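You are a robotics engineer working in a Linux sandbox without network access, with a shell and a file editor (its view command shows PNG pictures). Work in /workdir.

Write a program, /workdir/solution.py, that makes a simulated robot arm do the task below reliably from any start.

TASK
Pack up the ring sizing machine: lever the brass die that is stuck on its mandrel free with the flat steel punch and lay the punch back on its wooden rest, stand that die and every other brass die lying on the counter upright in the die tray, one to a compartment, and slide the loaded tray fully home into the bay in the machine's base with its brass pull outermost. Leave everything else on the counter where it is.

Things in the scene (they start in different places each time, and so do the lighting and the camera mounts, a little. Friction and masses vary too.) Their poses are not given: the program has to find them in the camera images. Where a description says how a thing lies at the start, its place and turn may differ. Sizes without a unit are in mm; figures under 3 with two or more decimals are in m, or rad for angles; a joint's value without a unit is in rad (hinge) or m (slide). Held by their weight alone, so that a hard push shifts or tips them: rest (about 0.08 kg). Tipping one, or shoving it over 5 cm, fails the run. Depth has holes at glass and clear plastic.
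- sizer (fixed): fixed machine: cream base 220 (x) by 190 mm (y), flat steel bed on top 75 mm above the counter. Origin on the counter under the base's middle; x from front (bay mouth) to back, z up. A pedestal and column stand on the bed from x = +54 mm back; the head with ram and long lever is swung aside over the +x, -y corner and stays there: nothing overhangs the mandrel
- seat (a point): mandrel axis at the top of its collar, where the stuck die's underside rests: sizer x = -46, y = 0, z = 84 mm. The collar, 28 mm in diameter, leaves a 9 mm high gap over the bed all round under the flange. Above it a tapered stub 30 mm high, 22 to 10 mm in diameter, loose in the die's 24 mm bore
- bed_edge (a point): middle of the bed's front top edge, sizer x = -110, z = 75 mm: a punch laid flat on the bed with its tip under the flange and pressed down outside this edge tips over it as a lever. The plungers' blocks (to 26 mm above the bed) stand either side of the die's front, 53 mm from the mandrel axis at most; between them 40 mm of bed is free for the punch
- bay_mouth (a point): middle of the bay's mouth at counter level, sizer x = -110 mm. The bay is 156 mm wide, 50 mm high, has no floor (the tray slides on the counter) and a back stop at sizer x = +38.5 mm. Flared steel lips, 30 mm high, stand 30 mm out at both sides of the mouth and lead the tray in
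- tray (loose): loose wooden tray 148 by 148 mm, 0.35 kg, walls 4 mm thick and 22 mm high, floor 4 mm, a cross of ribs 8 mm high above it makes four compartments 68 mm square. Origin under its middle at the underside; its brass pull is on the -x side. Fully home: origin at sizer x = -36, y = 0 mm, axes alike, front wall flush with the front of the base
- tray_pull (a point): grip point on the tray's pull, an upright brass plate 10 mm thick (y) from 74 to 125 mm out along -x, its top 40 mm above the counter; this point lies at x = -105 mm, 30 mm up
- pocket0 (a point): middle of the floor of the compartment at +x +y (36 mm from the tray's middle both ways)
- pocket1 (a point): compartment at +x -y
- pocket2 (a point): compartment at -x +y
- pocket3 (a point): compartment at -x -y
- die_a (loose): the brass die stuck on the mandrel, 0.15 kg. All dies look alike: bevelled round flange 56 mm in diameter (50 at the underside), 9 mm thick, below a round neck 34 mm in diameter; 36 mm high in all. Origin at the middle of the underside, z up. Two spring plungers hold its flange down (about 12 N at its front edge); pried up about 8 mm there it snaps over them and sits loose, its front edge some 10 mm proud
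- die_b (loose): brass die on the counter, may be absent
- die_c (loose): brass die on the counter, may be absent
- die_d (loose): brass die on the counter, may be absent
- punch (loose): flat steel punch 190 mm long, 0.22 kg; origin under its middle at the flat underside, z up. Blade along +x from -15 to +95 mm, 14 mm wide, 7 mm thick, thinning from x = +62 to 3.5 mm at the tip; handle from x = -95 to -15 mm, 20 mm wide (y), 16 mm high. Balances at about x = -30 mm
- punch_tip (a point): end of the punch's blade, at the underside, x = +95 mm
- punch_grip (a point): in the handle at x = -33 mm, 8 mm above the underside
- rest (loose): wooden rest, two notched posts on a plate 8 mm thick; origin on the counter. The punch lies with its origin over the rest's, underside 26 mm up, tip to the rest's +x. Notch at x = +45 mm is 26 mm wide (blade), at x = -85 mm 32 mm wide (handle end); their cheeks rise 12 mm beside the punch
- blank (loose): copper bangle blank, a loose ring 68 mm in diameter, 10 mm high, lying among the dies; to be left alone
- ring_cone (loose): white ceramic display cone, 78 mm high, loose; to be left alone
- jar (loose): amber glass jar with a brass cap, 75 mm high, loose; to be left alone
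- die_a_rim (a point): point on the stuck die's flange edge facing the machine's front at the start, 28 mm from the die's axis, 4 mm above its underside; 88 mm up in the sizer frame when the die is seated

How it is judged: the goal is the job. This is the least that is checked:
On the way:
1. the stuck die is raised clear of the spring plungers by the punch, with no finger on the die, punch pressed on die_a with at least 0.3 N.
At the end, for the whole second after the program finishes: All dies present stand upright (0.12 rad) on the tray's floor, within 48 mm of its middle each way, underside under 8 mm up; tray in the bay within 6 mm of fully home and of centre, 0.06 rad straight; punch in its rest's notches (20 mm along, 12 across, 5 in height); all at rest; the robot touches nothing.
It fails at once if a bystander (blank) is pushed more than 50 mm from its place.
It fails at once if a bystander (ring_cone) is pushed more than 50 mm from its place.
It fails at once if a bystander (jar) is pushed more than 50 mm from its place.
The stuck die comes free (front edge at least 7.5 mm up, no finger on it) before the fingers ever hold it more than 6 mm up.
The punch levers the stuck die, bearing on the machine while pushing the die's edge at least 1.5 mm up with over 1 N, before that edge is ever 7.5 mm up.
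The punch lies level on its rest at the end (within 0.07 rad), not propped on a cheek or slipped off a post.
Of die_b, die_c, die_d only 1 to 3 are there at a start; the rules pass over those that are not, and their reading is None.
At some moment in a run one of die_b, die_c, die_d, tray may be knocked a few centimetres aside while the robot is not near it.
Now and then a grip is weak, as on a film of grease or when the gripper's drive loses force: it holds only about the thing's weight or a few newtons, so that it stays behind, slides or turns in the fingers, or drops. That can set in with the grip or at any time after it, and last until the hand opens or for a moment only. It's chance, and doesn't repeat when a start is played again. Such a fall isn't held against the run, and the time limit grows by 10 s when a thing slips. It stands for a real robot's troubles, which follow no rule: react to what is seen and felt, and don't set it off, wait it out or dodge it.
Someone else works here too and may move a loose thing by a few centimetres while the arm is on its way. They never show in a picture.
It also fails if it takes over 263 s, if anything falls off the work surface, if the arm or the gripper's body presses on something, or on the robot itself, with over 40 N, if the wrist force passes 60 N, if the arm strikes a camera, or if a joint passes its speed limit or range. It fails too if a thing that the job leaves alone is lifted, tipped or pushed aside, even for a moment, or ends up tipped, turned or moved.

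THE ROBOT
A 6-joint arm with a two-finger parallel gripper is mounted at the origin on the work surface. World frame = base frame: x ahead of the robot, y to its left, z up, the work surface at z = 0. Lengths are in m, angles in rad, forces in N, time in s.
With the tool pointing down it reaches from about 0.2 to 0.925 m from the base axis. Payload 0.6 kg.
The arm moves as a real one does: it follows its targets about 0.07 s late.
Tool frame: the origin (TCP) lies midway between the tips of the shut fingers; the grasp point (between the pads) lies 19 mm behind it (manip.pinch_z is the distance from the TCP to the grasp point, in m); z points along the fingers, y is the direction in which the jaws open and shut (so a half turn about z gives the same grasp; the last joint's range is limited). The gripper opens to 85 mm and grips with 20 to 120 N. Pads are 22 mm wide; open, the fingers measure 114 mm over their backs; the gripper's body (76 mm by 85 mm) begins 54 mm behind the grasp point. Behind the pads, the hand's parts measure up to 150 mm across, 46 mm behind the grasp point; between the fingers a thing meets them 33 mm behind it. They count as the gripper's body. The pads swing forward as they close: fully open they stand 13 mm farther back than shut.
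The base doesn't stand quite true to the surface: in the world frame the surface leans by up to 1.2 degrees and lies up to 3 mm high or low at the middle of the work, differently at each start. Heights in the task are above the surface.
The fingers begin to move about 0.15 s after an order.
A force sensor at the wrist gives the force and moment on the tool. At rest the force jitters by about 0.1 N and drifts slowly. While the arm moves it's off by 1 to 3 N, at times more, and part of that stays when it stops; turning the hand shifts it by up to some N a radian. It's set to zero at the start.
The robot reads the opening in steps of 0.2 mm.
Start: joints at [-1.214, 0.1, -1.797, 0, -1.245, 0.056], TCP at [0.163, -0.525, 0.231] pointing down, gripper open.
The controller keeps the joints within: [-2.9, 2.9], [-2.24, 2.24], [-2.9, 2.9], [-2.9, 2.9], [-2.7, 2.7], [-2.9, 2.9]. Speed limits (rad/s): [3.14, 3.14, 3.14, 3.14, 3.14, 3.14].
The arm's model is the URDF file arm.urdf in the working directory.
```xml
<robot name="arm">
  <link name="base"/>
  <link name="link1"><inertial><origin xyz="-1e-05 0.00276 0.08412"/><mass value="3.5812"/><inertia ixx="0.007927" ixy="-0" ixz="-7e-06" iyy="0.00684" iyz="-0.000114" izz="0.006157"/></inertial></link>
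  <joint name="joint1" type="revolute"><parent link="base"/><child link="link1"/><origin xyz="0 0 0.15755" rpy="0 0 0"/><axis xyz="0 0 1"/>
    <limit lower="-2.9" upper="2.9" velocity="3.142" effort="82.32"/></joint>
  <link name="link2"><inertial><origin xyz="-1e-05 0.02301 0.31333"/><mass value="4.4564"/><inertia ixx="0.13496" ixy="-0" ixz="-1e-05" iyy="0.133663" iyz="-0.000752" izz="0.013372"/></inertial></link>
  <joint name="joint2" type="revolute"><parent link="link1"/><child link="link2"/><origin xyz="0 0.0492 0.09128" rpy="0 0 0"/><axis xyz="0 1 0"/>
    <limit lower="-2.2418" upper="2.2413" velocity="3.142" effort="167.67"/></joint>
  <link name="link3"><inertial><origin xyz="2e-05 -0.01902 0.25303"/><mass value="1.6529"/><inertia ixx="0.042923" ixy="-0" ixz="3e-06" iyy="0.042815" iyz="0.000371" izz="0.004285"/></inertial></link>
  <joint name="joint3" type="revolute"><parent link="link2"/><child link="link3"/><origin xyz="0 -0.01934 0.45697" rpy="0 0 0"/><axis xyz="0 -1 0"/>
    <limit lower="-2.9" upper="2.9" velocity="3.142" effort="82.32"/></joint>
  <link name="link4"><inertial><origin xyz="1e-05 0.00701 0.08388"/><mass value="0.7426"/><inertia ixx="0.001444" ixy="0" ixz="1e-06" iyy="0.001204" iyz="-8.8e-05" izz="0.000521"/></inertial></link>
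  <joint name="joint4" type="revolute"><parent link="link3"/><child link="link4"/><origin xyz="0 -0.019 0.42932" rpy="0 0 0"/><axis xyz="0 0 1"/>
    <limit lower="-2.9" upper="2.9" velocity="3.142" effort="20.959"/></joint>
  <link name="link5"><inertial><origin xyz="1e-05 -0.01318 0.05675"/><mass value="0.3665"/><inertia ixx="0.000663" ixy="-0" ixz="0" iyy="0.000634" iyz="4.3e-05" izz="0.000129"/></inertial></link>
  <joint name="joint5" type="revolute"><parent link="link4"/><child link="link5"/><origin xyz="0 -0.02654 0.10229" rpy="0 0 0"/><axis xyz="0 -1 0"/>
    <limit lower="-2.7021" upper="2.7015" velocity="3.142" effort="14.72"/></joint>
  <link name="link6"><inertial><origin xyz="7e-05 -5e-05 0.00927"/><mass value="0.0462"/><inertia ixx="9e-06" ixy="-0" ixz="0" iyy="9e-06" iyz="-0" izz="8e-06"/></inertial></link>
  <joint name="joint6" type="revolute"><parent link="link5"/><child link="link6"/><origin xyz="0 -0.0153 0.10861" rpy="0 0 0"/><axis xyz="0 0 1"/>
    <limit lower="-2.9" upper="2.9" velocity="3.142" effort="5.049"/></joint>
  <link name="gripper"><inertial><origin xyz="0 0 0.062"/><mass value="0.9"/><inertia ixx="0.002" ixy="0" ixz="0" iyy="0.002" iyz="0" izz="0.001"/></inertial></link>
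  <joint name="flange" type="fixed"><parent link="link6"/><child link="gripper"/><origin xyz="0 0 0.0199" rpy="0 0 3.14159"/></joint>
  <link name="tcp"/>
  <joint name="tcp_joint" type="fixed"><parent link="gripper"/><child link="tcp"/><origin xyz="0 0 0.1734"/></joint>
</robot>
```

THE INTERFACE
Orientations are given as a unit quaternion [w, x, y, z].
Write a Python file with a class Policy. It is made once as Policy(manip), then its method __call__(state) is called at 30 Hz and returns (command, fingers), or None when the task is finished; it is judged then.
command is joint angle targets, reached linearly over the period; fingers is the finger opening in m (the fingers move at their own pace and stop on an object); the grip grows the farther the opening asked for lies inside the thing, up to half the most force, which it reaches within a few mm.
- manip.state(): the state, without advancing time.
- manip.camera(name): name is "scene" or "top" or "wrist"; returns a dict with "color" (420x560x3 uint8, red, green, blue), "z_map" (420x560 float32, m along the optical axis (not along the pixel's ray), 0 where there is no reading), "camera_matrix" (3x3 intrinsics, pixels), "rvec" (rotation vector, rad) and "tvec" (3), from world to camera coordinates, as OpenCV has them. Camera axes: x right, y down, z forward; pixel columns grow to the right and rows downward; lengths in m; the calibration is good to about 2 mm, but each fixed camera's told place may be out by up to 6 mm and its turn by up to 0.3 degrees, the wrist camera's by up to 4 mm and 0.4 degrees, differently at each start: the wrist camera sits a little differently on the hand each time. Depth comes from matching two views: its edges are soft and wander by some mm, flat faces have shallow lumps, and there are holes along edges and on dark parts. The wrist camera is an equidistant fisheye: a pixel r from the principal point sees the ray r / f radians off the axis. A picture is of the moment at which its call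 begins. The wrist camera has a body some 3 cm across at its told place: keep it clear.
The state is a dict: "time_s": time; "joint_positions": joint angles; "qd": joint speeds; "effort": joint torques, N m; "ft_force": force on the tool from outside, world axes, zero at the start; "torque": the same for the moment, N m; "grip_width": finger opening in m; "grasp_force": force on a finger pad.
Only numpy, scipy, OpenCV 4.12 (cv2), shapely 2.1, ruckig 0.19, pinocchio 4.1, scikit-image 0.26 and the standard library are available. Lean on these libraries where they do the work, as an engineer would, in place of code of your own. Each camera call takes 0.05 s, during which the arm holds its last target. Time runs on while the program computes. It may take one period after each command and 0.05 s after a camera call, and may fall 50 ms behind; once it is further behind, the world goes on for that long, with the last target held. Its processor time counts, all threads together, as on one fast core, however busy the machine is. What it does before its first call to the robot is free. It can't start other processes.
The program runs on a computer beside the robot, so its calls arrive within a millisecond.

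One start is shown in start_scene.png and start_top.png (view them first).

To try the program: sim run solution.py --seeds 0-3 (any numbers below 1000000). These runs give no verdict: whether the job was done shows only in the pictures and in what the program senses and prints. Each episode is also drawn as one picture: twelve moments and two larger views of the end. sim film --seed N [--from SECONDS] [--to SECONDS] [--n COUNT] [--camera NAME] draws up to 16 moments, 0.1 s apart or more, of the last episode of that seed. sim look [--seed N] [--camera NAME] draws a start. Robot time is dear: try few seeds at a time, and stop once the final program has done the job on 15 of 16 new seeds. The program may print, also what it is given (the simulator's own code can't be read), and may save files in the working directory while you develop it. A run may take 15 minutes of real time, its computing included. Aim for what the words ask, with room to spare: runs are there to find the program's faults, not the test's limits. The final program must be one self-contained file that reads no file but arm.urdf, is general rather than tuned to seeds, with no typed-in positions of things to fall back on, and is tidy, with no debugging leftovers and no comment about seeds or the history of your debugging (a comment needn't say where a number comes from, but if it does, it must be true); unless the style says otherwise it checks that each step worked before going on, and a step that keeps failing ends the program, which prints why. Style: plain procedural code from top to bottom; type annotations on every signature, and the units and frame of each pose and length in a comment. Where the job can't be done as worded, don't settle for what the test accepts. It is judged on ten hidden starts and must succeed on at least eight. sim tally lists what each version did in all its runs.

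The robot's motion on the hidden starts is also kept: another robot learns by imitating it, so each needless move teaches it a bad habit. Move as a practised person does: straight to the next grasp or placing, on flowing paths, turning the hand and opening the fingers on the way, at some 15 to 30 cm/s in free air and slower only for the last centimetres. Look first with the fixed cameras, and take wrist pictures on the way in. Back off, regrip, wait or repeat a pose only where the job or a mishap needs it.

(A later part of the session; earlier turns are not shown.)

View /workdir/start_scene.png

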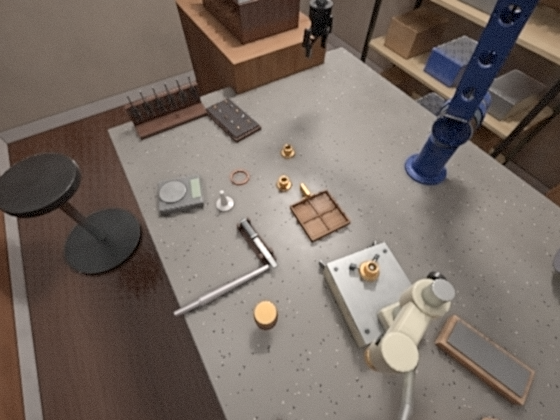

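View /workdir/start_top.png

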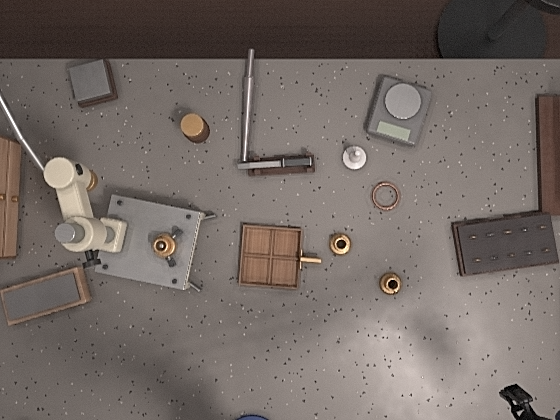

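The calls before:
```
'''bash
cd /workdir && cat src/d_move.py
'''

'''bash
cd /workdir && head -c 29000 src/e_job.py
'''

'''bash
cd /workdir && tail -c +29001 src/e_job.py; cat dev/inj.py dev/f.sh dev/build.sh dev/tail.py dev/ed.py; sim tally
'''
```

```text
# -------------------------------------------------------------------------------------------------
# Moving

PERIOD = 1 / 30  # s
FAST, MEDIUM, SLOW, CREEP = 0.28, 0.15, 0.06, 0.02  # m/s
ACCELERATION, JERK = 0.9, 7.0  # m/s^2, m/s^3
PATH_WEIGHTS = np.array([1, 1, 1, 0.2, 0.2, 0.2])  # m of path per unit of each coord
TOOL_TO_HAND = Pose(np.diag([-1.0, 1.0, -1.0]), np.zeros(3))  # the hand frame in the tool frame
JOINT_RANGE = np.array([2.9, 2.24, 2.9, 2.9, 2.7, 2.9]) - 0.03  # rad
JOINT_STEP = 2.4 * PERIOD  # the most a joint target moves in a period, rad
CRASH_FORCE = 28.0  # N


@dataclass
class Stroke:
    """A smooth change of the hand's coords. Strokes that overlap in time add up to a curve."""
    start: float  # on the motion clock, s
    change: Array  # of the coords
    profile: ruckig.Trajectory  # runs from 1 to 0: the share of the change still to come


@dataclass
class Robot:
    """The arm, its calibration and the motion in progress."""
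    manip: Any
    model: pin.Model
    data: pin.Data
    state: dict[str, Any] = field(default_factory=dict)
    counter: Pose = field(default_factory=Pose.Identity)  # base frame
    mount: Pose = field(default_factory=Pose.Identity)  # of the wrist camera, hand frame
    rays: Array | None = None  # of the wrist camera
    unaligned: View | None = None  # the top view, until a wrist view has been matched to it
    joints: Array | None = None  # last joint targets, rad
    opening: float = 0.085  # finger order, m
    next_opening: float = 0.085  # for the next grasp, m
    goal: Array | None = None  # the hand's coords once all strokes have run
    strokes: list[Stroke] = field(default_factory=list)
    clock: float = 0.0  # motion clock, s; it stands still while a picture is taken
    halted: float = -1.0  # when the hand last halted, s
    forces: list[Array] = field(default_factory=lambda: [np.zeros(3)])  # latest readings, N
    tare: Array = field(default_factory=lambda: np.zeros(3))  # reading when touching nothing, N
    held_width: float = 0.0  # of the thing in the fingers, m; zero when there is none
    grip: Pose = field(default_factory=Pose.Identity)  # of the thing in the fingers, hand frame


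def hand_at(robot: Robot, joints: Array) -> Pose:
    """The hand's pose at given joint angles (rad)."""
    pin.framesForwardKinematics(robot.model, robot.data, joints)
    return robot.counter.actInv(robot.data.oMf[robot.model.getFrameId("tcp")]) * TOOL_TO_HAND


def hand_now(robot: Robot) -> Pose:
    """The hand's measured pose."""
    return hand_at(robot, robot.state["joint_positions"])


def solve_joints(robot: Robot, hand: Pose, joints: Array) -> Array:
    """The joint angles (rad) next to the given ones that put the hand at a pose."""
    tcp, tool = robot.model.getFrameId("tcp"), hand * TOOL_TO_HAND
    for _ in range(15):
        error = pin.log6((hand_at(robot, joints) * TOOL_TO_HAND).actInv(tool)).vector
        if np.linalg.norm(error) < 1e-6:
            break
        jacobian = pin.computeFrameJacobian(robot.model, robot.data, joints, tcp)
        change = np.linalg.solve(jacobian.T @ jacobian + 1e-5 * np.eye(6), jacobian.T @ error)
        joints = joints + change / max(1.0, np.abs(change).max() / 0.5)
    return joints


def reachable(robot: Robot, hand: Pose) -> bool:
    """Whether the joints stay well within range on the way to a pose of the hand."""
    joints = robot.joints
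    for coords in np.linspace(ordered(robot), coords_of(hand), 5)[1:]:
        joints = solve_joints(robot, pose_of(coords), joints)
        if np.any(np.abs(joints) > JOINT_RANGE - 0.1):
            return False
    return True


def ease(length: float, speed: float, start_speed: float = 0.0) -> ruckig.Trajectory:
    """A jerk-limited run from 1 to 0, timed for a path of some length (m) and top speed (m/s)."""
    length = max(length, 1e-4)
    limits, profile = ruckig.InputParameter(1), ruckig.Trajectory(1)
    limits.current_position, limits.target_position = [1.0], [0.0]
    limits.current_velocity, limits.max_velocity = [-start_speed / length], [speed / length]
    limits.max_acceleration, limits.max_jerk = [ACCELERATION / length], [JERK / length]
    ruckig.Ruckig(1).calculate(limits, profile)
    return profile


def share_left(profile: ruckig.Trajectory, time: float) -> float:
    """How much of a run is still to come at a time (s) after its start."""
    return profile.at_time(min(time, profile.duration))[0][0]


def path_length(change: Array) -> float:
    """The length (m) of a change of coords, turning included."""
    return float(np.linalg.norm(change * PATH_WEIGHTS))


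def path_steps(path: Array, speed: float, slowing: Array | float = 1.0) -> Iterator[Array]:
    """The change of coords in each period along a path of coords, at a top speed (m/s) that is
    divided by each leg's slowing."""
    legs = np.linalg.norm(np.diff(path, axis=0) * PATH_WEIGHTS, axis=1)
    covered = np.r_[0.0, np.cumsum(legs * slowing)]
    profile = ease(covered[-1], speed)
    times = np.arange(0.0, profile.duration + PERIOD, PERIOD)
    lengths = [covered[-1] * (1 - share_left(profile, time)) for time in times]
    yield from np.diff([np.interp(lengths, covered, coord) for coord in path.T]).T


def shift(robot: Robot, change: Array, speed: float = FAST) -> None:
    """Start a stroke by a change of [x, y, z] (m) or of all coords, at a top speed (m/s)."""
    change = np.r_[change, np.zeros(6 - len(change))]
    robot.strokes.append(Stroke(robot.clock, change, ease(path_length(change), speed)))
    robot.goal = robot.goal + change


def aim(robot: Robot, hand: Pose, speed: float = FAST, height: float | None = None) -> None:
    """Start a stroke that makes the hand end at a pose, or over it at a TCP height (m)."""
    coords = coords_of(hand)
    if height is not None:
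        coords[2] = height
    shift(robot, coords - robot.goal, speed)


def remaining(robot: Robot, ahead: float = 0.0) -> Array:
    """The change of coords that the strokes have yet to make, now or some time (s) ahead."""
    return sum((stroke.change * share_left(stroke.profile, robot.clock + ahead - stroke.start)
                for stroke in robot.strokes), np.zeros(6))


def ordered(robot: Robot) -> Array:
    """The coords at which the hand is ordered to be now."""
    return robot.goal - remaining(robot)


def halt(robot: Robot) -> None:
    """Drop all strokes and stay where the hand has got to."""
    robot.goal, robot.strokes, robot.halted = coords_of(hand_now(robot)), [], robot.clock


def brake(robot: Robot) -> None:
    """Replace all strokes by one that runs out the hand's present motion."""
    velocity = (remaining(robot) - remaining(robot, PERIOD)) / PERIOD
    speed = path_length(velocity) + 1e-6
    change = velocity * (speed / ACCELERATION + ACCELERATION / JERK) / 2
    robot.goal = ordered(robot) + change
    robot.strokes = [Stroke(robot.clock, change, ease(path_length(change), speed, speed))]


def felt(robot: Robot) -> Array:
    """The force (N) on the hand since the sensor was last tared."""
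    return robot.forces[-1] - robot.tare


def tare(robot: Robot) -> None:
    """Take the latest force readings as the zero."""
    robot.tare = np.mean(robot.forces, axis=0)


def tick(robot: Robot) -> Step[None]:
    """Send one period's command; raise a Mishap if the held thing is lost or the hand crashes."""
    robot.clock += PERIOD
    robot.strokes = [s for s in robot.strokes if robot.clock < s.start + s.profile.duration]
    joints = solve_joints(robot, pose_of(ordered(robot)), robot.joints)
    if np.any(np.abs(joints) > JOINT_RANGE):
        raise JobFailed("a pose is out of the arm's range")
    step = joints - robot.joints
    robot.joints = robot.joints + step / max(1.0, np.abs(step).max() / JOINT_STEP)
    yield robot.joints, robot.opening
    robot.forces = robot.forces[-5:] + [robot.state["ft_force"] @ robot.counter.rotation]
    if np.linalg.norm(robot.forces[-1]) > CRASH_FORCE and robot.clock > robot.halted + 0.25:
        halt(robot)
        raise Mishap("the hand ran into something")
    if robot.state["grip_width"] < robot.held_width - 0.006:
        robot.held_width = 0.0
        brake(robot)
        raise Mishap("it slipped out of the fingers")


def run_until(robot: Robot, done: Callable[[], bool]) -> Step[None]:
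    """Follow the strokes until a condition holds or they have all run."""
    while robot.strokes and not done():
        yield from tick(robot)


def run_to_within(robot: Robot, distance: float) -> Step[None]:
    """Follow the strokes until no more than a distance (m) is left of them."""
    yield from run_until(robot, lambda: path_length(remaining(robot)) <= distance)


def run_to_touch(robot: Robot, direction: Array, force: float, within: float = 0.0) -> Step[bool]:
    """Follow the strokes to within a distance (m) of their end, but halt if a force (N) opposes
    a direction. Tells whether one did."""
    lag = 0 if within else 2  # periods that the arm trails its orders
    while path_length(remaining(robot)) > within or (lag := lag - 1) >= 0:
        yield from tick(robot)
        if -felt(robot) @ direction > force:
            halt(robot)
            return True
    return False


def sideways(robot: Robot) -> float:
    """How far (m) the strokes have yet to go in all but height."""
    return path_length(remaining(robot) * [1, 1, 0, 1, 1, 1])


def descend(robot: Robot, hand: Pose, short: float = 0.0) -> Step[None]:
    """Correct sideways and set off down to a pose, or to a distance (m) short of it."""
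    aim(robot, hand, height=robot.goal[2])
    yield from run_until(robot, lambda: abs(remaining(robot)[2]) < 0.021 and sideways(robot) < 0.009)
    aim(robot, hand, MEDIUM, hand.translation[2] + short)


def close_on(robot: Robot, width: float) -> Step[None]:
    """Close the fingers firmly on a thing of some width (m)."""
    robot.opening = max(width - 0.012, 0.0)
    widths = []
    while len(widths) < 8 or (len(widths) < 45 and widths[-3] - widths[-1] > 0.0005):
        yield from tick(robot)
        widths.append(robot.state["grip_width"])
    if abs(widths[-1] - width) > 0.005:
        yield from let_go(robot, robot.next_opening)
        raise Mishap(f"the fingers closed to {widths[-1] / MM:.0f} mm, not {width / MM:.0f} mm")
    robot.held_width = widths[-1]


def let_go(robot: Robot, opening: float) -> Step[None]:
    """Open the fingers (m) and wait until the pads are off the thing."""
    clear = min(robot.state["grip_width"] + 0.005, opening - 0.002)
    robot.opening, robot.held_width = opening, 0.0
    for _ in range(45):
        yield from tick(robot)
        if robot.state["grip_width"] >= clear:
            return
    raise JobFailed("the fingers do not open")


def take(robot: Robot, hand: Pose, thing: Pose, width: float) -> Step[None]:
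    """Go down to a pose and grip there a thing of some width (m)."""
    robot.opening = robot.next_opening
    yield from descend(robot, hand)
    tare(robot)
    if (yield from run_to_touch(robot, -UP, 10.0, within=0.003)):
        raise Mishap("the fingers met something on the way down")
    yield from close_on(robot, width)
    robot.grip = hand.actInv(thing)


def set_down(robot: Robot, hand: Pose) -> Step[None]:
    """Lower the held thing to about a pose of the hand, until it is felt to touch."""
    yield from descend(robot, hand, 0.004)
    tare(robot)
    if not (yield from run_to_touch(robot, -UP, 8.0, within=0.002)):
        shift(robot, -0.008 * UP, CREEP)
        yield from run_to_touch(robot, -UP, 4.0)
    early = hand_now(robot).translation[2] - hand.translation[2]
    DBG('set down', early * 1e3)
    if early > 0.012:
        raise Mishap("it met something on the way down")


# -------------------------------------------------------------------------------------------------
# Looking and closing in

NEAR, FAR = 0.06, 0.2  # how far from its last place a thing is looked for, m
LOOKOUT_HEIGHT = 0.18  # of the TCP when searching, m


def survey(robot: Robot) -> Scene:
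    """Find the counter, the wrist camera's true mount and all the things, before moving."""
    robot.joints = robot.state["joint_positions"].copy()
    top, wrist = robot.manip.camera("top"), robot.manip.camera("wrist")
    hand, opening = hand_now(robot), robot.state["grip_width"]  # still in the base frame
    top_rays, robot.rays = pixel_rays(top, False), pixel_rays(wrist, True)
    robot.mount = wrist_mount(wrist, hand.actInv(camera_pose(wrist)), opening)
    robot.counter = counter_pose(sparse_points(top, top_rays, camera_pose(top)),
                                 sparse_points(wrist, robot.rays, hand * robot.mount))
    robot.goal = coords_of(hand_now(robot))
    robot.unaligned = view = make_view(top, top_rays, robot.counter.actInv(camera_pose(top)),
                                       hand_now(robot), opening, 1, TOP_BRASS_HUE)
    tray, rest = spot_tray(view), spot_rest(view)
    dies = spot_dies(view, tray)
    scene = Scene(spot_sizer(view, dies[0]), rest, rest * at(PUNCH_ON_REST), tray, dies)
    scene.clutter = clutter_in(view, scene)
    DBG('survey', *[(coords_of(p)[[0,1,5]]*[1e3,1e3,57.3]).round(0) for p in (scene.sizer, rest, tray, *scene.dies)])
    return scene


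def look(robot: Robot, scene: Scene) -> View:
    """Take a wrist picture. The first also shows the top camera's error, which is taken out."""
    state = robot.manip.state()
    picture = robot.manip.camera("wrist")
    hand = hand_at(robot, state["joint_positions"])
    view = make_view(picture, robot.rays, hand * robot.mount, hand, state["grip_width"], 2,
                     WRIST_BRASS_HUE)
    if robot.unaligned is not None:
        offset, robot.unaligned = view_offset(robot.unaligned, view), None
        DBG('offset', offset * 1e3)
        things = (scene.sizer, scene.rest, scene.punch, scene.tray, *scene.dies)
        scene.sizer, scene.rest, scene.punch, scene.tray, *scene.dies = (
            at(offset) * thing for thing in things)
        scene.clutter = scene.clutter + offset
    return view


def safe_heights(robot: Robot, scene: Scene, places: Array) -> Array:
    """The TCP heights (m) at which the fingers and their load pass safely over places (m)."""
    radius = 0.042  # of the fingers and their load, m
    tall = scene.clutter[scene.clutter[:, 2] > 0.035]
    near = cdist(places[:, :2], tall[:, :2]) < radius
    highest = (near * (tall[:, 2] + 0.008)).max(axis=1, initial=0.042)  # or the punch on its rest
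    on_counter = into(scene.sizer, places * [1, 1, 0])
    for box in SIZER[:-1]:
        outline = box[None] * [1, 1, 1, 1, 0, 1]
        highest = np.maximum(highest, box[5] * (box_distance(outline, on_counter) < radius))
    hang = max(-robot.grip.translation[2], 0.0) + 0.003 if robot.held_width else 0.0
    return highest + hang + 0.012


def travel(robot: Robot, scene: Scene, hand: Pose, height: float) -> Step[None]:
    """Set off on an arc to over a pose, at least at a TCP height (m). The hand starts sideways as
    soon as its rise will clear all on the way, and empty fingers then take their next opening."""
    start = ordered(robot)
    change = (coords_of(hand) - start) * [1, 1, 0, 1, 1, 1]
    speed = FAST if height - start[2] < 0.11 else 0.8 * FAST  # a long rise adds its own speed
    profile = ease(path_length(change), speed)
    times = np.linspace(0.0, profile.duration, 40)
    covered = np.outer([1 - share_left(profile, time) for time in times], change)
    safe = safe_heights(robot, scene, start[:3] + covered[:, :3])
    height = max(height, safe.max())
    safe[np.linalg.norm(covered * PATH_WEIGHTS, axis=1) < 0.004] = 0.0
    if height > robot.goal[2]:
        shift(robot, (height - robot.goal[2]) * UP, 0.8 * FAST)
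    yield from run_until(robot, lambda: all(robot.goal[2] - remaining(robot, time)[2] > low - 0.008
                                            for time, low in zip(times, safe)))
    aim(robot, hand, speed, height)
    if not robot.held_width:
        robot.opening = robot.next_opening


def approach(robot: Robot, scene: Scene, hand: Pose) -> Step[View]:
    """Arc over and part way down toward a pose, and take a wrist picture on the way in."""
    place = hand.translation
    yield from travel(robot, scene, hand, place[2] + 0.085)
    yield from run_until(robot, lambda: sideways(robot) < 0.045 and remaining(robot)[2] < 0.015)
    low = max(place[2] + 0.04, safe_heights(robot, scene, place[None])[0])
    shift(robot, min(low - robot.goal[2], 0.0) * UP, MEDIUM)
    yield from run_until(robot, lambda: sideways(robot) < 0.007)
    return look(robot, scene)


def search(robot: Robot, scene: Scene, name: str, guess: Pose,
           locate: Callable[[View, Pose, float], Pose | None]) -> Step[Pose]:
    """Look for a lost thing from higher up, from a few places round its last one."""
    print(f"searching for {name}")
    last = into(scene.sizer, guess.translation)
    for x, y in ((0.05, 0.0), (-0.07, 0.0), (0.05, 0.12), (0.05, -0.12), (0.17, 0.0)):
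        lookout = scene.sizer * at([min(last[0] + x, SEAT[0]), last[1] + y, LOOKOUT_HEIGHT])
        if 0.3 < np.linalg.norm(lookout.translation[:2]) < 0.85:
            yield from travel(robot, scene, lookout, LOOKOUT_HEIGHT)
            yield from run_to_within(robot, 0.002)
            if (found := locate(look(robot, scene), guess, FAR)) is not None:
                return found
    raise JobFailed(f"{name} is not to be found")


def close_in(robot: Robot, scene: Scene, name: str, guess: Pose, hand_for: Callable[[Pose], Pose],
             locate: Callable[[View, Pose, float], Pose | None]) -> Step[tuple[Pose, View]]:
    """Approach the hand's pose for a thing; returns the thing's pose as seen from close by."""
    for _ in range(3):
        view = yield from approach(robot, scene, hand_for(guess))
        found = locate(view, guess, NEAR)
        if found is None:
            guess = yield from search(robot, scene, name, guess, locate)
        elif gap(hand_for(found), hand_for(guess)) > NEAR or (
                found.translation[2] > guess.translation[2] + 0.015):
            guess = found
        else:
            return found, view
    raise JobFailed(f"{name} cannot be made out from close by")


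def roomiest(robot: Robot, grasps: list[Pose], obstacles: Array) -> Pose:
    """Of the hand poses that keep clear of obstacle points (m), the one with the least turning."""
    near = np.linalg.norm(obstacles[:, :2] - grasps[0].translation[:2], axis=1) < 0.17
    obstacles = obstacles[near]
    grasps = sorted(grasps, key=lambda grasp: abs(coords_of(grasp)[5] - robot.goal[5]))
    best_room, best = -np.inf, None
    for grasp in filter(partial(reachable, robot), grasps):
        room = box_distance(hand_boxes(robot.next_opening), into(grasp, obstacles)).min(initial=1.0)
        if room > best_room:
            best_room, best = room, grasp
        if room > 0.005:
            break
    if best is None:
        raise JobFailed("a thing lies out of the arm's range")
    DBG('room', best_room) if best_room < 0.005 else 0
    return best
```

```text
# -------------------------------------------------------------------------------------------------
# The punch

PUNCH_OPENING = 0.042  # m
# Places of the tip, m, as x from the mandrel's axis: at the collar, still under the flange, and
# clear of the plungers' blocks
COLLAR_X, UNDER_X, CLEAR_X = -0.014, -0.023, -0.059
LEVER_ANGLE, FREEING_ANGLE = 0.36, 0.3  # of the punch over the bed's edge, rad: aimed at, needed
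HOLDING_ANGLE = 0.17  # up to this the plungers still hold the die, and the die the punch, rad
LOOSE_TILT = 0.23  # of the freed die sitting on the plungers, rad
PRESS_FORCE = 6.0  # kept on the handle, so that the blade bears on the bed's edge, N


def punch_grasp(punch: Pose) -> Pose:
    """The hand's pose for gripping the punch where it lies, fingertips clear of the counter."""
    x, y, z = out_of(punch, PUNCH_GRIP)
    pitch = float(np.clip(coords_of(punch)[4], -0.45, 0.45))
    beyond = min(0.014, (z - 0.003 - 0.011 * abs(pitch)) / np.cos(pitch))
    return at([x, y, z], pitch, yaw_of(punch)) * at(-beyond * UP)


def pick_punch(robot: Robot, scene: Scene) -> Step[None]:
    """Take the punch from its rest, or from where it fell."""
    robot.next_opening = PUNCH_OPENING
    scene.punch, _ = yield from close_in(robot, scene, "the punch", scene.punch, punch_grasp,
                                         partial(locate_punch, scene))
    yield from take(robot, punch_grasp(scene.punch), scene.punch, HANDLE_WIDTH)


def hand_for_tip(robot: Robot, line: Pose, x: float, above_bed: float) -> Pose:
    """The hand's pose that holds the punch flat along a lever line, with its tip at an x (m) of
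    that line's frame and some way (m) above the bed."""
    return line * at([x, 0.0, above_bed] - PUNCH_TIP) * robot.grip.inverse()


def tipped(scene: Scene, pose: Pose, angle: float) -> Pose:
    """A pose after it has swung by an angle (rad) about the bed's edge, the outer side down."""
    edge = scene.sizer * at(BED_EDGE)
    return edge * at([0, 0, 0], -angle) * edge.actInv(pose)


def lever_line(robot: Robot, scene: Scene) -> Pose:
    """The frame to lever in: origin on the bed under the mandrel, x along the punch. It is square
    to the bed's edge unless the handle or the fingers would then come down on the rest."""
    rest = top_points(REST, scene.rest)

    def room(line: Pose) -> float:
        hand = tipped(scene, hand_for_tip(robot, line, COLLAR_X, 0.0), LEVER_ANGLE + 0.04)
        return min(box_distance(PUNCH, into(hand * robot.grip, rest)).min(),
                   box_distance(hand_boxes(HANDLE_WIDTH), into(hand, rest)).min(), 0.006)

    return max((scene.sizer * at([SEAT[0], 0.0, BED_EDGE[2]], yaw=yaw)
                for yaw in (0.0, -0.08, 0.08, -0.16, 0.16, -0.24, 0.24)), key=room)


def seat_tip(robot: Robot, line: Pose) -> Step[None]:
    """Slide the tip under the flange until it meets the collar, and lay the blade on the bed."""
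    forward = line.rotation[:, 0]
    aim(robot, hand_for_tip(robot, line, COLLAR_X - 0.004, 0.002), SLOW)
    yield from run_to_within(robot, 0.002)
    tare(robot)
    shift(robot, 0.01 * forward, CREEP)
    touched = yield from run_to_touch(robot, forward, 3.0)
    DBG('collar', touched, 1e3 * into(line, out_of(hand_now(robot) * robot.grip, PUNCH_TIP)))
    shift(robot, -0.001 * forward - 0.0045 * UP, CREEP)
    touched = yield from run_to_touch(robot, -UP, 3.0)
    DBG('bed', touched, 1e3 * into(line, out_of(hand_now(robot) * robot.grip, PUNCH_TIP)))


def press_handle(robot: Robot, scene: Scene) -> Step[None]:
    """Swing the hand down about the bed's edge while keeping the blade pressed on that edge."""
    arc = [coords_of(tipped(scene, pose_of(robot.goal), angle))
           for angle in np.linspace(0.0, LEVER_ANGLE, 20)]
    sink = 0.0  # below the arc, m
    for change in path_steps(np.array(arc), 0.045):
        deeper = min(2e-5 * (PRESS_FORCE - felt(robot)[2]), 0.0015 - sink)
        sink += deeper
        robot.goal = robot.goal + change - np.r_[deeper * UP, 0, 0, 0]
        yield from tick(robot)


def withdraw(robot: Robot, line: Pose) -> Step[None]:
    """Level the punch over the bed's edge and draw it out from under the die."""
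    tip = into(line, out_of(pose_of(robot.goal) * robot.grip, PUNCH_TIP))
    aim(robot, hand_for_tip(robot, line, min(tip[0], COLLAR_X - 0.003), 0.003), MEDIUM)
    yield from run_to_within(robot, 0.025)
    aim(robot, hand_for_tip(robot, line, CLEAR_X - 0.01, 0.003), MEDIUM)
    yield from run_to_within(robot, 0.022)


def lever_die(robot: Robot, scene: Scene) -> Step[None]:
    """Lever the stuck die over its plungers. It counts as free once the punch is seen to have
    tipped far enough with its tip still under the flange."""
    line = lever_line(robot, scene)
    ready = hand_for_tip(robot, line, CLEAR_X, 0.014)
    yield from travel(robot, scene, ready, ready.translation[2])
    yield from run_until(robot, lambda: sideways(robot) < 0.012)
    robot.grip = punch_in_hand(look(robot, scene), robot.grip)
    if tilt_of(robot.grip) > 0.35 or abs(out_of(robot.grip, PUNCH_GRIP)[0]) > 0.018:
        print("the punch has shifted too far in the fingers to lever with")
        return
    aim(robot, hand_for_tip(robot, line, COLLAR_X - 0.028, 0.002), MEDIUM)
    yield from run_to_within(robot, 0.006)
    for _ in range(3):
        yield from seat_tip(robot, line)
        yield from press_handle(robot, scene)
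        view = look(robot, scene)
        robot.grip = punch_in_hand(view, robot.grip)
        punch = line.actInv(view.hand * robot.grip)  # lever line frame
        angle, tip_x = -coords_of(punch)[4], out_of(punch, PUNCH_TIP)[0]
        under_flange = tip_x > UNDER_X
        DBG('levered', angle, tip_x * 1e3, felt(robot))
        if under_flange and angle > FREEING_ANGLE:
            scene.stuck, scene.dies[0] = False, scene.sizer * at(SEAT + 0.004 * UP, LOOSE_TILT)
            break
        print("the punch gave way in the fingers")
        if under_flange and angle < HOLDING_ANGLE:
            yield from let_go(robot, PUNCH_OPENING)
            view = look(robot, scene)
            scene.punch = view.hand * punch_in_hand(view, robot.grip)
            yield from take(robot, punch_grasp(scene.punch), scene.punch, HANDLE_WIDTH)
    yield from withdraw(robot, line)


def lay_punch(robot: Robot, scene: Scene) -> Step[None]:
    """Lay the punch in the notches of its rest, and see that it lies well."""
    def hand_for(rest: Pose) -> Pose:
        return rest * at(PUNCH_ON_REST) * robot.grip.inverse()

    rest, view = yield from close_in(robot, scene, "the rest", scene.rest, hand_for, locate_rest)
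    if gap(rest, scene.rest) > 0.004 or abs(yaw_of(scene.rest.actInv(rest))) > 0.04:
        scene.rest = rest  # it has moved; otherwise the earlier, unhidden view is the better one
    robot.grip = punch_in_hand(view, robot.grip)
    yield from set_down(robot, hand_for(scene.rest))
    yield from let_go(robot, PUNCH_OPENING)
    scene.punch = scene.rest * at(PUNCH_ON_REST)
    if punch_on_rest(look(robot, scene), scene.rest) is None:
        raise Mishap("the punch does not lie well on its rest")


def free_die(robot: Robot, scene: Scene) -> Step[None]:
    """Fetch the punch, lever the die free and put the punch back."""
    for _ in range(6):
        try:
            if not robot.held_width:
                yield from pick_punch(robot, scene)
                if scene.stuck:
                    yield from lever_die(robot, scene)
            yield from lay_punch(robot, scene)
            if not scene.stuck:
                return
        except Mishap as mishap:
            print(f"punch: {mishap}")
            if not robot.held_width and gap(hand_now(robot), punch_grasp(scene.punch)) > 0.03:
                below = out_of(hand_now(robot), -PUNCH_GRIP) * [1, 1, 0]
                scene.punch = at(below, yaw=yaw_of(hand_now(robot)))
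    raise JobFailed("the die could not be freed and the punch put back")


# -------------------------------------------------------------------------------------------------
# The dies

DIE_OPENING, TOPPLED_OPENING, POCKET_OPENING = 0.052, 0.07, 0.044  # m
DIE_GRIP = np.array([0.0, 0.0, 0.026])  # die frame, m: the point of the neck between the pads
FREE_TILT, MOST_LEAN = 0.3, 0.65  # rad: a die's tilt the hand leaves be; the most the hand leans


def on_mandrel(scene: Scene, die: Pose) -> bool:
    """Whether a die sits on the mandrel, stuck or loose."""
    return gap(die, scene.sizer * at(SEAT)) < 0.01 and tilt_of(die) < 0.5


def die_grasp(robot: Robot, scene: Scene, die: Pose) -> Pose:
    """The hand's pose for gripping a die by the neck, with the jaws across any tilt it has."""
    axis, neck = die.rotation[:, 2], out_of(die, DIE_GRIP)
    if on_mandrel(scene, die):  # square to the machine, which keeps the hand off its column
        return at(neck - 0.008 * UP, yaw=yaw_of(scene.sizer))
    heading = np.arctan2(axis[1], axis[0])
    grasps = []
    for yaw in (*(robot.goal[5] + np.arange(-6, 7) * np.pi / 12), heading, heading + np.pi):
        along, across, upward = axis @ at([0, 0, 0], yaw=yaw).rotation
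        tilt = np.arctan2(along, upward)
        lean = np.sign(tilt) * np.clip(abs(tilt) - FREE_TILT, 0.0, MOST_LEAN)
        if abs(across) < 0.08:
            grasps.append(at(neck, lean, yaw) * at(-0.008 * UP))
    others = [*scene.dies[1:], *(scene.tray * at(POCKETS[index]) for index in scene.filled)]
    obstacles = [scene.clutter, top_points(TRAY[1:], scene.tray), top_points(LOADED_REST, scene.rest),
                 top_points(np.vstack([SIZER[:-1], COLUMN_FRONT]), scene.sizer),
                 *(top_points(DIE, other) for other in others)]
    return roomiest(robot, grasps, np.vstack(obstacles))


def pick_die(robot: Robot, scene: Scene) -> Step[None]:
    """Take the next die, unless it turns out to be still stuck or to stand in the tray."""
    robot.next_opening = DIE_OPENING
    hand_for = partial(die_grasp, robot, scene)
    die, view = yield from close_in(robot, scene, "a die", scene.dies[0], hand_for,
                                    partial(locate_die, scene))
    scene.dies[0] = die
    if on_mandrel(scene, die):
        scene.sizer = fit_sizer(view, scene.sizer)
        off_middle = np.clip(into(scene.sizer, die.translation)[1], -0.002, 0.002)
        scene.sizer = scene.sizer * at([0.0, off_middle / 2, 0.0])  # the die marks the middle too
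        backward, _, _ = scene.sizer.actInv(die).rotation[:, 2]
        DBG('loose', scene.sizer.actInv(die).rotation[:, 2], scene.sizer.actInv(die).translation * 1e3)
        scene.stuck = backward < 0.1 and die.translation[2] < SEAT[2] + 0.004
    if scene.stuck or note_loaded(scene, die):
        return
    if tilt_of(die) > 2.5:
        raise JobFailed("a die has fallen upside down")
    if tilt_of(die) > 0.8:
        robot.next_opening = TOPPLED_OPENING
    yield from take(robot, hand_for(die), die, 2 * NECK_RADIUS)


def note_loaded(scene: Scene, die: Pose) -> bool:
    """Strike the next die off the list if this pose of it is a good one in the tray."""
    pocket = pocket_of(scene.tray, die)
    if pocket is not None:
        scene.filled.add(pocket)
        scene.dies.pop(0)
    return pocket is not None


def recheck_loaded(scene: Scene, view: View) -> None:
    """Put back on the list any loaded die that a picture shows to have been knocked askew."""
    view = replace(view, brass=view.brass & (view.points[:, 2] < 0.062))  # not the held die
    for pocket in sorted(scene.filled):
        scene.filled.remove(pocket)
        die = locate_die(scene, view, scene.tray * at(POCKETS[pocket]), 0.025)
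        if die is None or pocket_of(scene.tray, die) == pocket:
            scene.filled.add(pocket)
        else:
            print("a die no longer stands well in the tray")
            scene.dies.append(die)


def held_tilt(robot: Robot) -> float:
    """The held die's tilt about the jaws' axis, rad, hand frame."""
    return float(np.arctan2(robot.grip.rotation[0, 2], robot.grip.rotation[2, 2]))


def hand_for_die(robot: Robot, place: Array, yaw: float) -> Pose:
    """The hand's pose at a yaw (rad) that holds the die at a place (m), as upright as it can."""
    pitch = float(np.clip(-held_tilt(robot), -MOST_LEAN, MOST_LEAN))
    return at(place, pitch, yaw) * at(-robot.grip.translation)


def right_die(robot: Robot, scene: Scene) -> Step[None]:
    """Turn a toppled die most of the way up where it lay, and let it drop onto its flange."""
    die = scene.dies[0]
    support = max(die.translation[2] - FLANGE_RADIUS, 0.0)
    rim_drop = (FLANGE_RADIUS - 0.003) * np.sin(abs(held_tilt(robot)) - MOST_LEAN)
    hand = hand_for_die(robot, np.r_[die.translation[:2], support + rim_drop], robot.goal[5])
    yield from travel(robot, scene, hand, 0.0)
    yield from run_to_within(robot, 0.01)
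    yield from set_down(robot, hand)
    yield from let_go(robot, TOPPLED_OPENING)
    scene.dies[0] = at([*die.translation[:2], support])


def place_die(robot: Robot, scene: Scene) -> Step[None]:
    """Stand the held die in an empty compartment, and see that it stands well. The row by the
    pull is filled first, so that the loaded dies are in the picture when the last one goes in."""
    empty = [index for index in range(len(POCKETS)) if index not in scene.filled]
    pocket = min(empty, key=lambda index: (POCKETS[index, 0],
                                           gap(scene.tray * at(POCKETS[index]), hand_now(robot))))
    yaw = yaw_of(scene.tray) + np.clip(yaw_of(scene.tray.actInv(hand_now(robot))), -0.6, 0.6)

    def hand_for(tray: Pose) -> Pose:
        return hand_for_die(robot, out_of(tray, POCKETS[pocket]), yaw)

    scene.tray, view = yield from close_in(robot, scene, "the tray", scene.tray, hand_for,
                                           partial(locate_tray, scene))
    robot.grip = die_in_hand(view, robot.grip)
    yield from set_down(robot, hand_for(scene.tray))
    yield from let_go(robot, POCKET_OPENING)
    scene.dies[0] = scene.tray * at(POCKETS[pocket])
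    die = locate_die(scene, look(robot, scene), scene.dies[0], 0.025)
    if len(scene.dies) == 1:
        recheck_loaded(scene, view)
    if die is None or not note_loaded(scene, die):
        raise Mishap("it does not stand well in the tray")


def load_dies(robot: Robot, scene: Scene) -> Step[None]:
    """Stand all dies in the tray, going back to the punch whenever the first is still stuck."""
    for _ in range(len(scene.dies) + 8):
        if scene.stuck:
            yield from free_die(robot, scene)
        try:
            if not robot.held_width:
                yield from pick_die(robot, scene)
            if robot.held_width and abs(held_tilt(robot)) > MOST_LEAN:
                yield from right_die(robot, scene)
            elif robot.held_width:
                yield from place_die(robot, scene)
        except Mishap as mishap:
            print(f"die: {mishap}")
            if not robot.held_width and gap(hand_now(robot), scene.dies[0]) > 0.02:
                scene.dies[0] = at(hand_now(robot).translation * [1, 1, 0])
        if not scene.dies:
            return
    raise JobFailed("the dies could not all be stood in the tray")


# -------------------------------------------------------------------------------------------------
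# The tray's route. A route is a list of the tray's [x, y (m), yaw (rad)] in the sizer frame.

HELD_TRAY_PLAN = np.vstack([TRAY_PLAN, MM * np.array([-119, -95, -19, 19, -999, 999])])  # + fingers
BLADE_OVERLAP = 0.01  # the tip of the punch on its rest may pass this far over the tray's wall, m
WANTED_ROOM, LEAST_ROOM = 0.014, 0.003  # between the tray and loose things, m
LEAST_SIDE_ROOM = 0.0015  # between the tray and the bay's sides, m
EASY_SQUEEZE, MOST_SQUEEZE = 0.0015, 0.0075  # m; the latter uses up the room and the cameras' error
REST_SHIFT = 0.043  # the farthest the rest is ever set aside, m
AT_MOUTH_X = BED_EDGE[0] - TRAY_HALF  # the tray's front is at the bay's mouth, m
LINED_UP_X = AT_MOUTH_X - 0.015  # from here on the tray is lined up if there is room, m
ENTERED = np.array([AT_MOUTH_X + 0.1, 0.0, 0.0])  # from here on the route is straight
NEARLY_HOME = np.array([TRAY_HOME_X - 0.004, 0.0, 0.0])


def room_along(route: Array, points: Array) -> Array:
    """The distance (m) from the held tray at each place of a route to each point [x, y] (m)."""
    dx, dy = points[:, 0] - route[:, :1], points[:, 1] - route[:, 1:2]
    cos, sin = np.cos(route[:, 2:]), np.sin(route[:, 2:])
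    local = np.c_[(cos * dx + sin * dy).ravel(), (cos * dy - sin * dx).ravel(), np.zeros(dx.size)]
    return box_distance(HELD_TRAY_PLAN, local).reshape(dx.shape)


def route_obstacles(scene: Scene, rest: Pose, start: Array) -> tuple[Array, Array]:
    """Points [x, y] (m, sizer frame) of the bay's sides and of the loose things near the route."""
    side = np.vstack([np.linspace(*LIP, 7), np.linspace(LIP[0], [0.0, LIP[0, 1]], 19)[1:]])
    shape = REST_PLAN - [[0] * 6, [0, BLADE_OVERLAP, 0, 0, 0, 0]]
    outline = top_points(shape, Pose.Identity()) * [1, 1, 0]
    outline = outline[box_distance(shape, outline) > -MM]
    clutter = scene.clutter[box_distance(TRAY_PLAN, into(scene.tray, scene.clutter)) > 0.003]
    loose = into(scene.sizer, np.vstack([out_of(rest, outline), clutter]))[:, :2]
    loose = loose[np.unique(np.rint(loose / 0.004), axis=0, return_index=True)[1]]
    corridor = np.linspace(start - [0.02, 0, 0], [LIP[1, 0] - TRAY_HALF, 0, 0], 8)
    return np.vstack([side, side * [1, -1]]), loose[room_along(corridor, loose).min(axis=0) < 0.05]


def tray_route(scene: Scene, rest: Pose) -> tuple[Array, float]:
    """A smooth route to just short of home with the rest at a pose, and its squeeze: by how much
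    (m) it falls short of the least room to the bay's sides and to loose things together."""
    tray = scene.sizer.actInv(scene.tray)
    start = np.r_[tray.translation[:2], yaw_of(tray)]
    if start[0] > ENTERED[0] - 0.02:
        return np.array([start, (start + NEARLY_HOME) * [0.5, 0, 0], NEARLY_HOME]), 0.0
    sides, loose = route_obstacles(scene, rest, start)
    at_start = room_along(start[None], loose)[0]
    least = np.minimum(at_start - MM, LEAST_ROOM)
    wanted = np.minimum(at_start, WANTED_ROOM)
    wanted_sides = np.minimum(np.abs(sides[:, 1]) - TRAY_HALF - 0.0005, 0.01)
    spline = BSpline(np.r_[0, 0, 0, np.linspace(0, 1, 6), 1, 1, 1], np.eye(8), 3)
    coarse, fine = spline(np.linspace(0, 1, 36)), spline(np.linspace(0, 1, 100))

    def controls(inner: Array) -> Array:
        return np.vstack([start, inner.reshape(-1, 3), ENTERED - [0.01, 0, 0], ENTERED])

    def cost(inner: Array) -> Array:
        route = coarse @ controls(inner)
        legs = np.diff(route * [1, 1, 0.12], axis=0)
        to_sides, to_loose = room_along(route, sides), room_along(route, loose)
        lacks = (6 * (wanted_sides - to_sides), 20 * (LEAST_SIDE_ROOM - to_sides),
                 2 * (wanted - to_loose), 20 * (least + MM - to_loose))
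        off_line = route[:, 1:] * [1, 0.12] * np.clip((route[:, :1] - LINED_UP_X) / 0.03 + 1, 0, 1)
        return np.r_[legs.ravel(), 8 * np.diff(legs, axis=0).ravel(), 1.5 * off_line.ravel(),
                     *(lack.max(axis=1, initial=0.0) for lack in lacks)] / MM

    guesses = []
    for yaw in (0.0, -0.15, 0.15, -0.3, 0.3):  # at which the tray's front comes up to the lips
        before = np.array([max(LIP[1, 0] - TRAY_HALF, start[0]), -0.1 * yaw, yaw])
        for back in ([0, 0, 0], [-0.04, 0, 0]):
            guesses.append(np.r_[0.8 * start + 0.2 * before + back, 0.3 * start + 0.7 * before + back,
                                 *(before + (ENTERED - before) * share for share in (0.0, 0.4, 0.75))])
    routes = []
    for guess in sorted(guesses, key=lambda inner: np.linalg.norm(cost(inner)))[:2]:
        inner = least_squares(cost, guess, x_scale=np.tile([0.01, 0.01, 0.08], 5), max_nfev=40,
                              ftol=0.005).x
        route = fine @ controls(inner)
        squeeze = ((LEAST_SIDE_ROOM - room_along(route[3:], sides)).max(initial=0.0)
                   + (least - room_along(route, loose)).max(initial=0.0))
        DBG('route', start, 'sides', room_along(route[3:], sides).min(), 'loose', room_along(route, loose).min(initial=1), 'squeeze', squeeze)
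        routes.append((np.vstack([route, NEARLY_HOME]), squeeze))
        if squeeze < EASY_SQUEEZE:
            break
    return min(routes, key=lambda found: found[1])


def place_aside(scene: Scene) -> Pose | None:
    """Where to set the rest aside to let the tray by; None if it can stay where it is."""
    best, least_squeeze = None, tray_route(scene, scene.rest)[1]
    for distance, heading in product((0.5 * REST_SHIFT, REST_SHIFT), np.radians([270, 235, 200])):
        if least_squeeze < EASY_SQUEEZE:
            break
        change = scene.sizer.rotation @ [np.cos(heading), np.sin(heading), 0.0] * distance
        rest = at(change) * scene.rest
        if box_distance(REST_PLAN, into(rest, scene.clutter)).min() > 0.008:
            squeeze = tray_route(scene, rest)[1]
            if squeeze < least_squeeze - 0.002:
                best, least_squeeze = rest, squeeze
    if least_squeeze > MOST_SQUEEZE:
        raise JobFailed("the tray's way to the bay is blocked, and setting the punch's rest aside "
                        f"by up to {REST_SHIFT / MM:.0f} mm would not clear it")
    return best


# -------------------------------------------------------------------------------------------------
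# The tray

PULL_OPENING = 0.032  # m
PULL_GRIP = np.array([-0.107, 0.0, 0.014])  # tray frame, m: the TCP when gripping the pull
SLIDE_SPEED = 0.15  # m/s
JAM_FORCE = 16.0  # N
POST_GRIP = np.array([-0.085, 0.0, 0.012])  # rest frame, m: the TCP when gripping the rear post
POST_WIDTH, POST_OPENING = 0.046, 0.062  # m


def slide_tray(robot: Robot, scene: Scene, route: Array, speed: float) -> Step[bool]:
    """Slide the held tray along a route at a speed (m/s); tells whether it went without catching.

    The hand slows at the bay's mouth and gives way to the counter and to the bay's sides."""
    across = scene.sizer.rotation[:, 1]
    path = np.array([coords_of(scene.sizer * at([x, y, 0.0], yaw=yaw) * at(PULL_GRIP))
                     for x, y, yaw in route])
    slowing = 1 + (speed / SLOW - 1) * np.exp(-((route[1:, 0] - AT_MOUTH_X) / 0.02) ** 2)
    for change in path_steps(path, speed, slowing):
        robot.goal = robot.goal + change
        yield from tick(robot)
        scene.tray = hand_now(robot) * robot.grip
        between_lips = scene.sizer.actInv(scene.tray).translation[0] > LINED_UP_X
        for direction in (UP, across) if between_lips else (UP,):
            force = felt(robot) @ direction
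            robot.goal[:3] += 4e-5 * (force - np.clip(force, -4.0, 4.0)) * direction
        if np.linalg.norm(felt(robot)[:2]) > JAM_FORCE:
            halt(robot)
            return False
        if robot.state["grip_width"] > robot.held_width + 0.002:
            halt(robot)
            raise Mishap("it turned in the fingers")
    return True


def back_off(robot: Robot, scene: Scene) -> Step[None]:
    """Draw back a tray whose corner has caught at the bay's mouth, and put the bay's place right
    by a little: the moment on the wrist tells which corner it was."""
    if abs(scene.sizer.actInv(scene.tray).translation[0] - AT_MOUTH_X) > 0.03:
        raise Mishap("it caught on something")
    print("tray: a corner caught at the bay's mouth")
    scene.sizer = scene.sizer * at([0.0, -0.002 * np.sign(robot.state["torque"][2]), 0.0])
    shift(robot, -0.02 * scene.tray.rotation[:, 0], SLOW)
    yield from run_to_within(robot, 0.0)
    scene.tray = pose_of(robot.goal) * robot.grip


def push_home(robot: Robot, scene: Scene) -> Step[None]:
    """Take the tray by its pull, slide it home and see that it is."""
    def hand_for(tray: Pose) -> Pose:
        return tray * at(PULL_GRIP)

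    robot.next_opening = PULL_OPENING
    scene.tray, _ = yield from close_in(robot, scene, "the tray", scene.tray, hand_for,
                                        partial(locate_tray, scene))
    yield from take(robot, hand_for(scene.tray), scene.tray, PULL_WIDTH)
    tare(robot)
    shift(robot, 0.001 * UP, CREEP)
    for _ in range(3):
        route, squeeze = tray_route(scene, scene.rest)
        if squeeze > MOST_SQUEEZE:
            raise Mishap("its way is blocked")
        if (yield from slide_tray(robot, scene, route, SLOW if squeeze else SLIDE_SPEED)):
            break
        yield from back_off(robot, scene)
    else:
        raise Mishap("it does not go into the bay")
    forward = scene.sizer.rotation[:, 0]
    shift(robot, 0.009 * forward, CREEP)
    touched = yield from run_to_touch(robot, forward, 10.0)
    scene.tray = hand_now(robot) * robot.grip
    DBG('home', touched, felt(robot) @ scene.sizer.rotation, 1e3 * scene.sizer.actInv(scene.tray).translation)
    yield from let_go(robot, PULL_OPENING)
    tray = fit_tray(look(robot, scene), scene.tray, 0.03)
    if tray is None:
        raise Mishap("it is not to be seen in the bay")
    scene.tray = tray
    DBG('tray error', (scene.sizer.actInv(tray).translation[0] - TRAY_HOME_X) * 1e3)
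    if scene.sizer.actInv(tray).translation[0] < TRAY_HOME_X - 0.0035:
        raise Mishap("it is not fully home")


def move_rest(robot: Robot, scene: Scene, place: Pose) -> Step[None]:
    """Slide the rest, with the punch on it, to a place, holding it by its rear post."""
    def hand_for(rest: Pose) -> Pose:
        return rest * at(POST_GRIP)

    robot.next_opening = POST_OPENING
    for _ in range(3):
        try:
            scene.rest, _ = yield from close_in(robot, scene, "the rest", scene.rest, hand_for,
                                                partial(locate_rest, loaded=True))
            yield from take(robot, hand_for(scene.rest), scene.rest, POST_WIDTH)
            aim(robot, at(0.001 * UP) * hand_for(place), SLOW)
            yield from run_to_within(robot, 0.0)
            yield from let_go(robot, POST_OPENING)
            shift(robot, 0.08 * UP)
            yield from run_to_within(robot, 0.01)
            view = look(robot, scene)
            scene.rest = locate_rest(view, place, NEAR, loaded=True) or scene.rest
            if gap(scene.rest, place) < 0.005 and punch_on_rest(view, scene.rest) is not None:
                return
        except Mishap as mishap:
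            print(f"rest: {mishap}")
            yield from let_go(robot, POST_OPENING)
    raise JobFailed("the rest could not be slid to its place with the punch on it")


def stow_tray(robot: Robot, scene: Scene) -> Step[None]:
    """Get the tray home. If the rest bars every way, it is set aside for that and put back."""
    rest_place = None
    for _ in range(5):
        if rest_place is None and (aside := place_aside(scene)) is not None:
            rest_place = scene.rest
            print("the punch's rest bars the tray's way; setting it aside for the moment")
            yield from move_rest(robot, scene, aside)
        try:
            yield from push_home(robot, scene)
            break
        except Mishap as mishap:
            print(f"tray: {mishap}")
            yield from let_go(robot, PULL_OPENING)
    else:
        raise JobFailed("the tray could not be slid home")
    if rest_place is not None:
        yield from move_rest(robot, scene, rest_place)


# -------------------------------------------------------------------------------------------------
# The job

def run_job(robot: Robot) -> Step[None]:
    """The whole job, ending with the hand lifted clear."""
    scene = survey(robot)
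    yield from free_die(robot, scene)
    yield from load_dies(robot, scene)
    yield from stow_tray(robot, scene)
    shift(robot, max(0.07 - robot.goal[2], 0.0) * UP, MEDIUM)
    yield from run_to_within(robot, 0.0)
    print(f"done: {len(scene.filled)} dies are in the tray and the tray is home")


class Policy:
    """Runs the job one period at a time."""

    def __init__(self, manip: Any) -> None:
        model = pin.buildModelFromUrdf("arm.urdf")
        self.robot = Robot(manip, model, model.createData())
        self.job = run_job(self.robot)

    def __call__(self, state: dict[str, Any]) -> Command | None:
        self.robot.state = state
        try:
            return next(self.job, None)
        except (JobFailed, Mishap) as failure:
            print(f"stopped: {failure}")
            return None
```

```text

_I = dict(t0=None, n={}, until=-1, rng=None, was=0)
def INJECT(robot, cmd):
    t = robot.state['time_s']
    if _I['rng'] is None: _I['rng'] = np.random.default_rng(int(abs(robot.mount.translation[0]) * 1e7) + SALT)
    w = round(robot.held_width * 1e3 / 5) * 5
    if w and not _I['was']:
        kind = 'punch' if w == 20 else 'die' if w == 35 else 'tray' if w == 10 else 'rest'
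        k = _I['n'][kind] = _I['n'].get(kind, 0) + 1
        _I['t0'] = t + _I['rng'].uniform(*PLAN[kind][k]) if k in PLAN.get(kind, {}) else None
    _I['was'] = w
    if _I['t0'] and t > _I['t0'] and w:
        print(f'[{t:.2f}] INJECT drop at', hand_now(robot).translation); _I['t0'] = None; _I['until'] = t + 0.4; _I['w'] = robot.held_width
    return (cmd[0], _I['w'] + 0.003) if t < _I['until'] else cmd
grep -vE "\] (mount|spot|offset|match tray|fit tray|rest |punch on rest|survey)" | cut -c1-170
cd /workdir; cat src/[a-f]_*.py dev/tail.py $1 > dev/prog.py


import pickle as _pk, os as _os, traceback as _tb
_R = []
def DBG(*a):
    print(f"[{_R[0].state['time_s']:.2f}]" if _R else '', *[round(float(x), 4) if isinstance(x, float) else x for x in a])
np.set_printoptions(precision=4, suppress=True, linewidth=170)
class _M:
    def __init__(s, m): s.m = m; s.pics = []
    def state(s): return s.m.state()
    def camera(s, n):
        st = s.m.state(); c = s.m.camera(n); s.pics.append(dict(c, state=st, name=n)); return c
_P = Policy
class Policy(_P):
    def __init__(s, manip):
        s.mm = _M(manip); s.log = []
        super().__init__(s.mm); _R.append(s.robot)
    def __call__(s, st):
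        try: r = super().__call__(st)
        except Exception: print(_tb.format_exc()); r = None
        if r is not None and 'INJECT' in globals(): r = INJECT(s.robot, r)
        s.log.append((st, r))
        if r is None:
            name = f"data/run_{int(abs(s.mm.pics[0]['tvec'][0])*1e6)}.pkl"; print(name)
            _pk.dump((s.mm.pics, s.log, s.robot.counter.homogeneous, s.robot.mount.homogeneous), open(name, 'wb'))
        return r
def sub(f,a,b):
    f='/workdir/src/'+{'a':'a_head','b':'b_see','c':'c_find','d':'d_move','e':'e_job'}[f]+'.py'
    s=open(f).read();assert s.count(a)>=1,(f,a);open(f,'w').write(s.replace(a,b))
version 1, dev/cap.py: 2 runs, on seeds 0-1; peak wrist force 0 N, highest fall 0 mm, largest shift of a thing to be left alone 0 mm
version 2, dev/cap2.py: 2 runs, on seeds 2-3; peak wrist force 3 N, highest fall 0 mm, largest shift of a thing to be left alone 0 mm
version 3, dev/prog.py: 1 runs, on seeds 0; peak wrist force 6 N, highest fall 0 mm, largest shift of a thing to be left alone 0 mm
version 4, dev/prog.py: 1 runs, on seeds 0; peak wrist force 23 N, highest fall 0 mm, largest shift of a thing to be left alone 0 mm
version 5, dev/prog.py: 2 runs, on seeds 0-1; peak wrist force 42 N, highest fall 1 mm, largest shift of a thing to be left alone 0 mm
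version 6, dev/cap.py: 30 runs, on seeds 4-33; peak wrist force 0 N, highest fall 0 mm, largest shift of a thing to be left alone 0 mm
version 7, dev/prog.py: 2 runs, on seeds 0-1; peak wrist force 15 N, highest fall 0 mm, largest shift of a thing to be left alone 0 mm
version 8, dev/prog.py: 3 runs, on seeds 2-4; peak wrist force 19 N, highest fall 0 mm, largest shift of a thing to be left alone 0 mm
version 9, dev/prog.py: 2 runs, on seeds 5-6; peak wrist force 26 N, highest fall 0 mm, largest shift of a thing to be left alone 0 mm
The program as it stands hasn't run.
```

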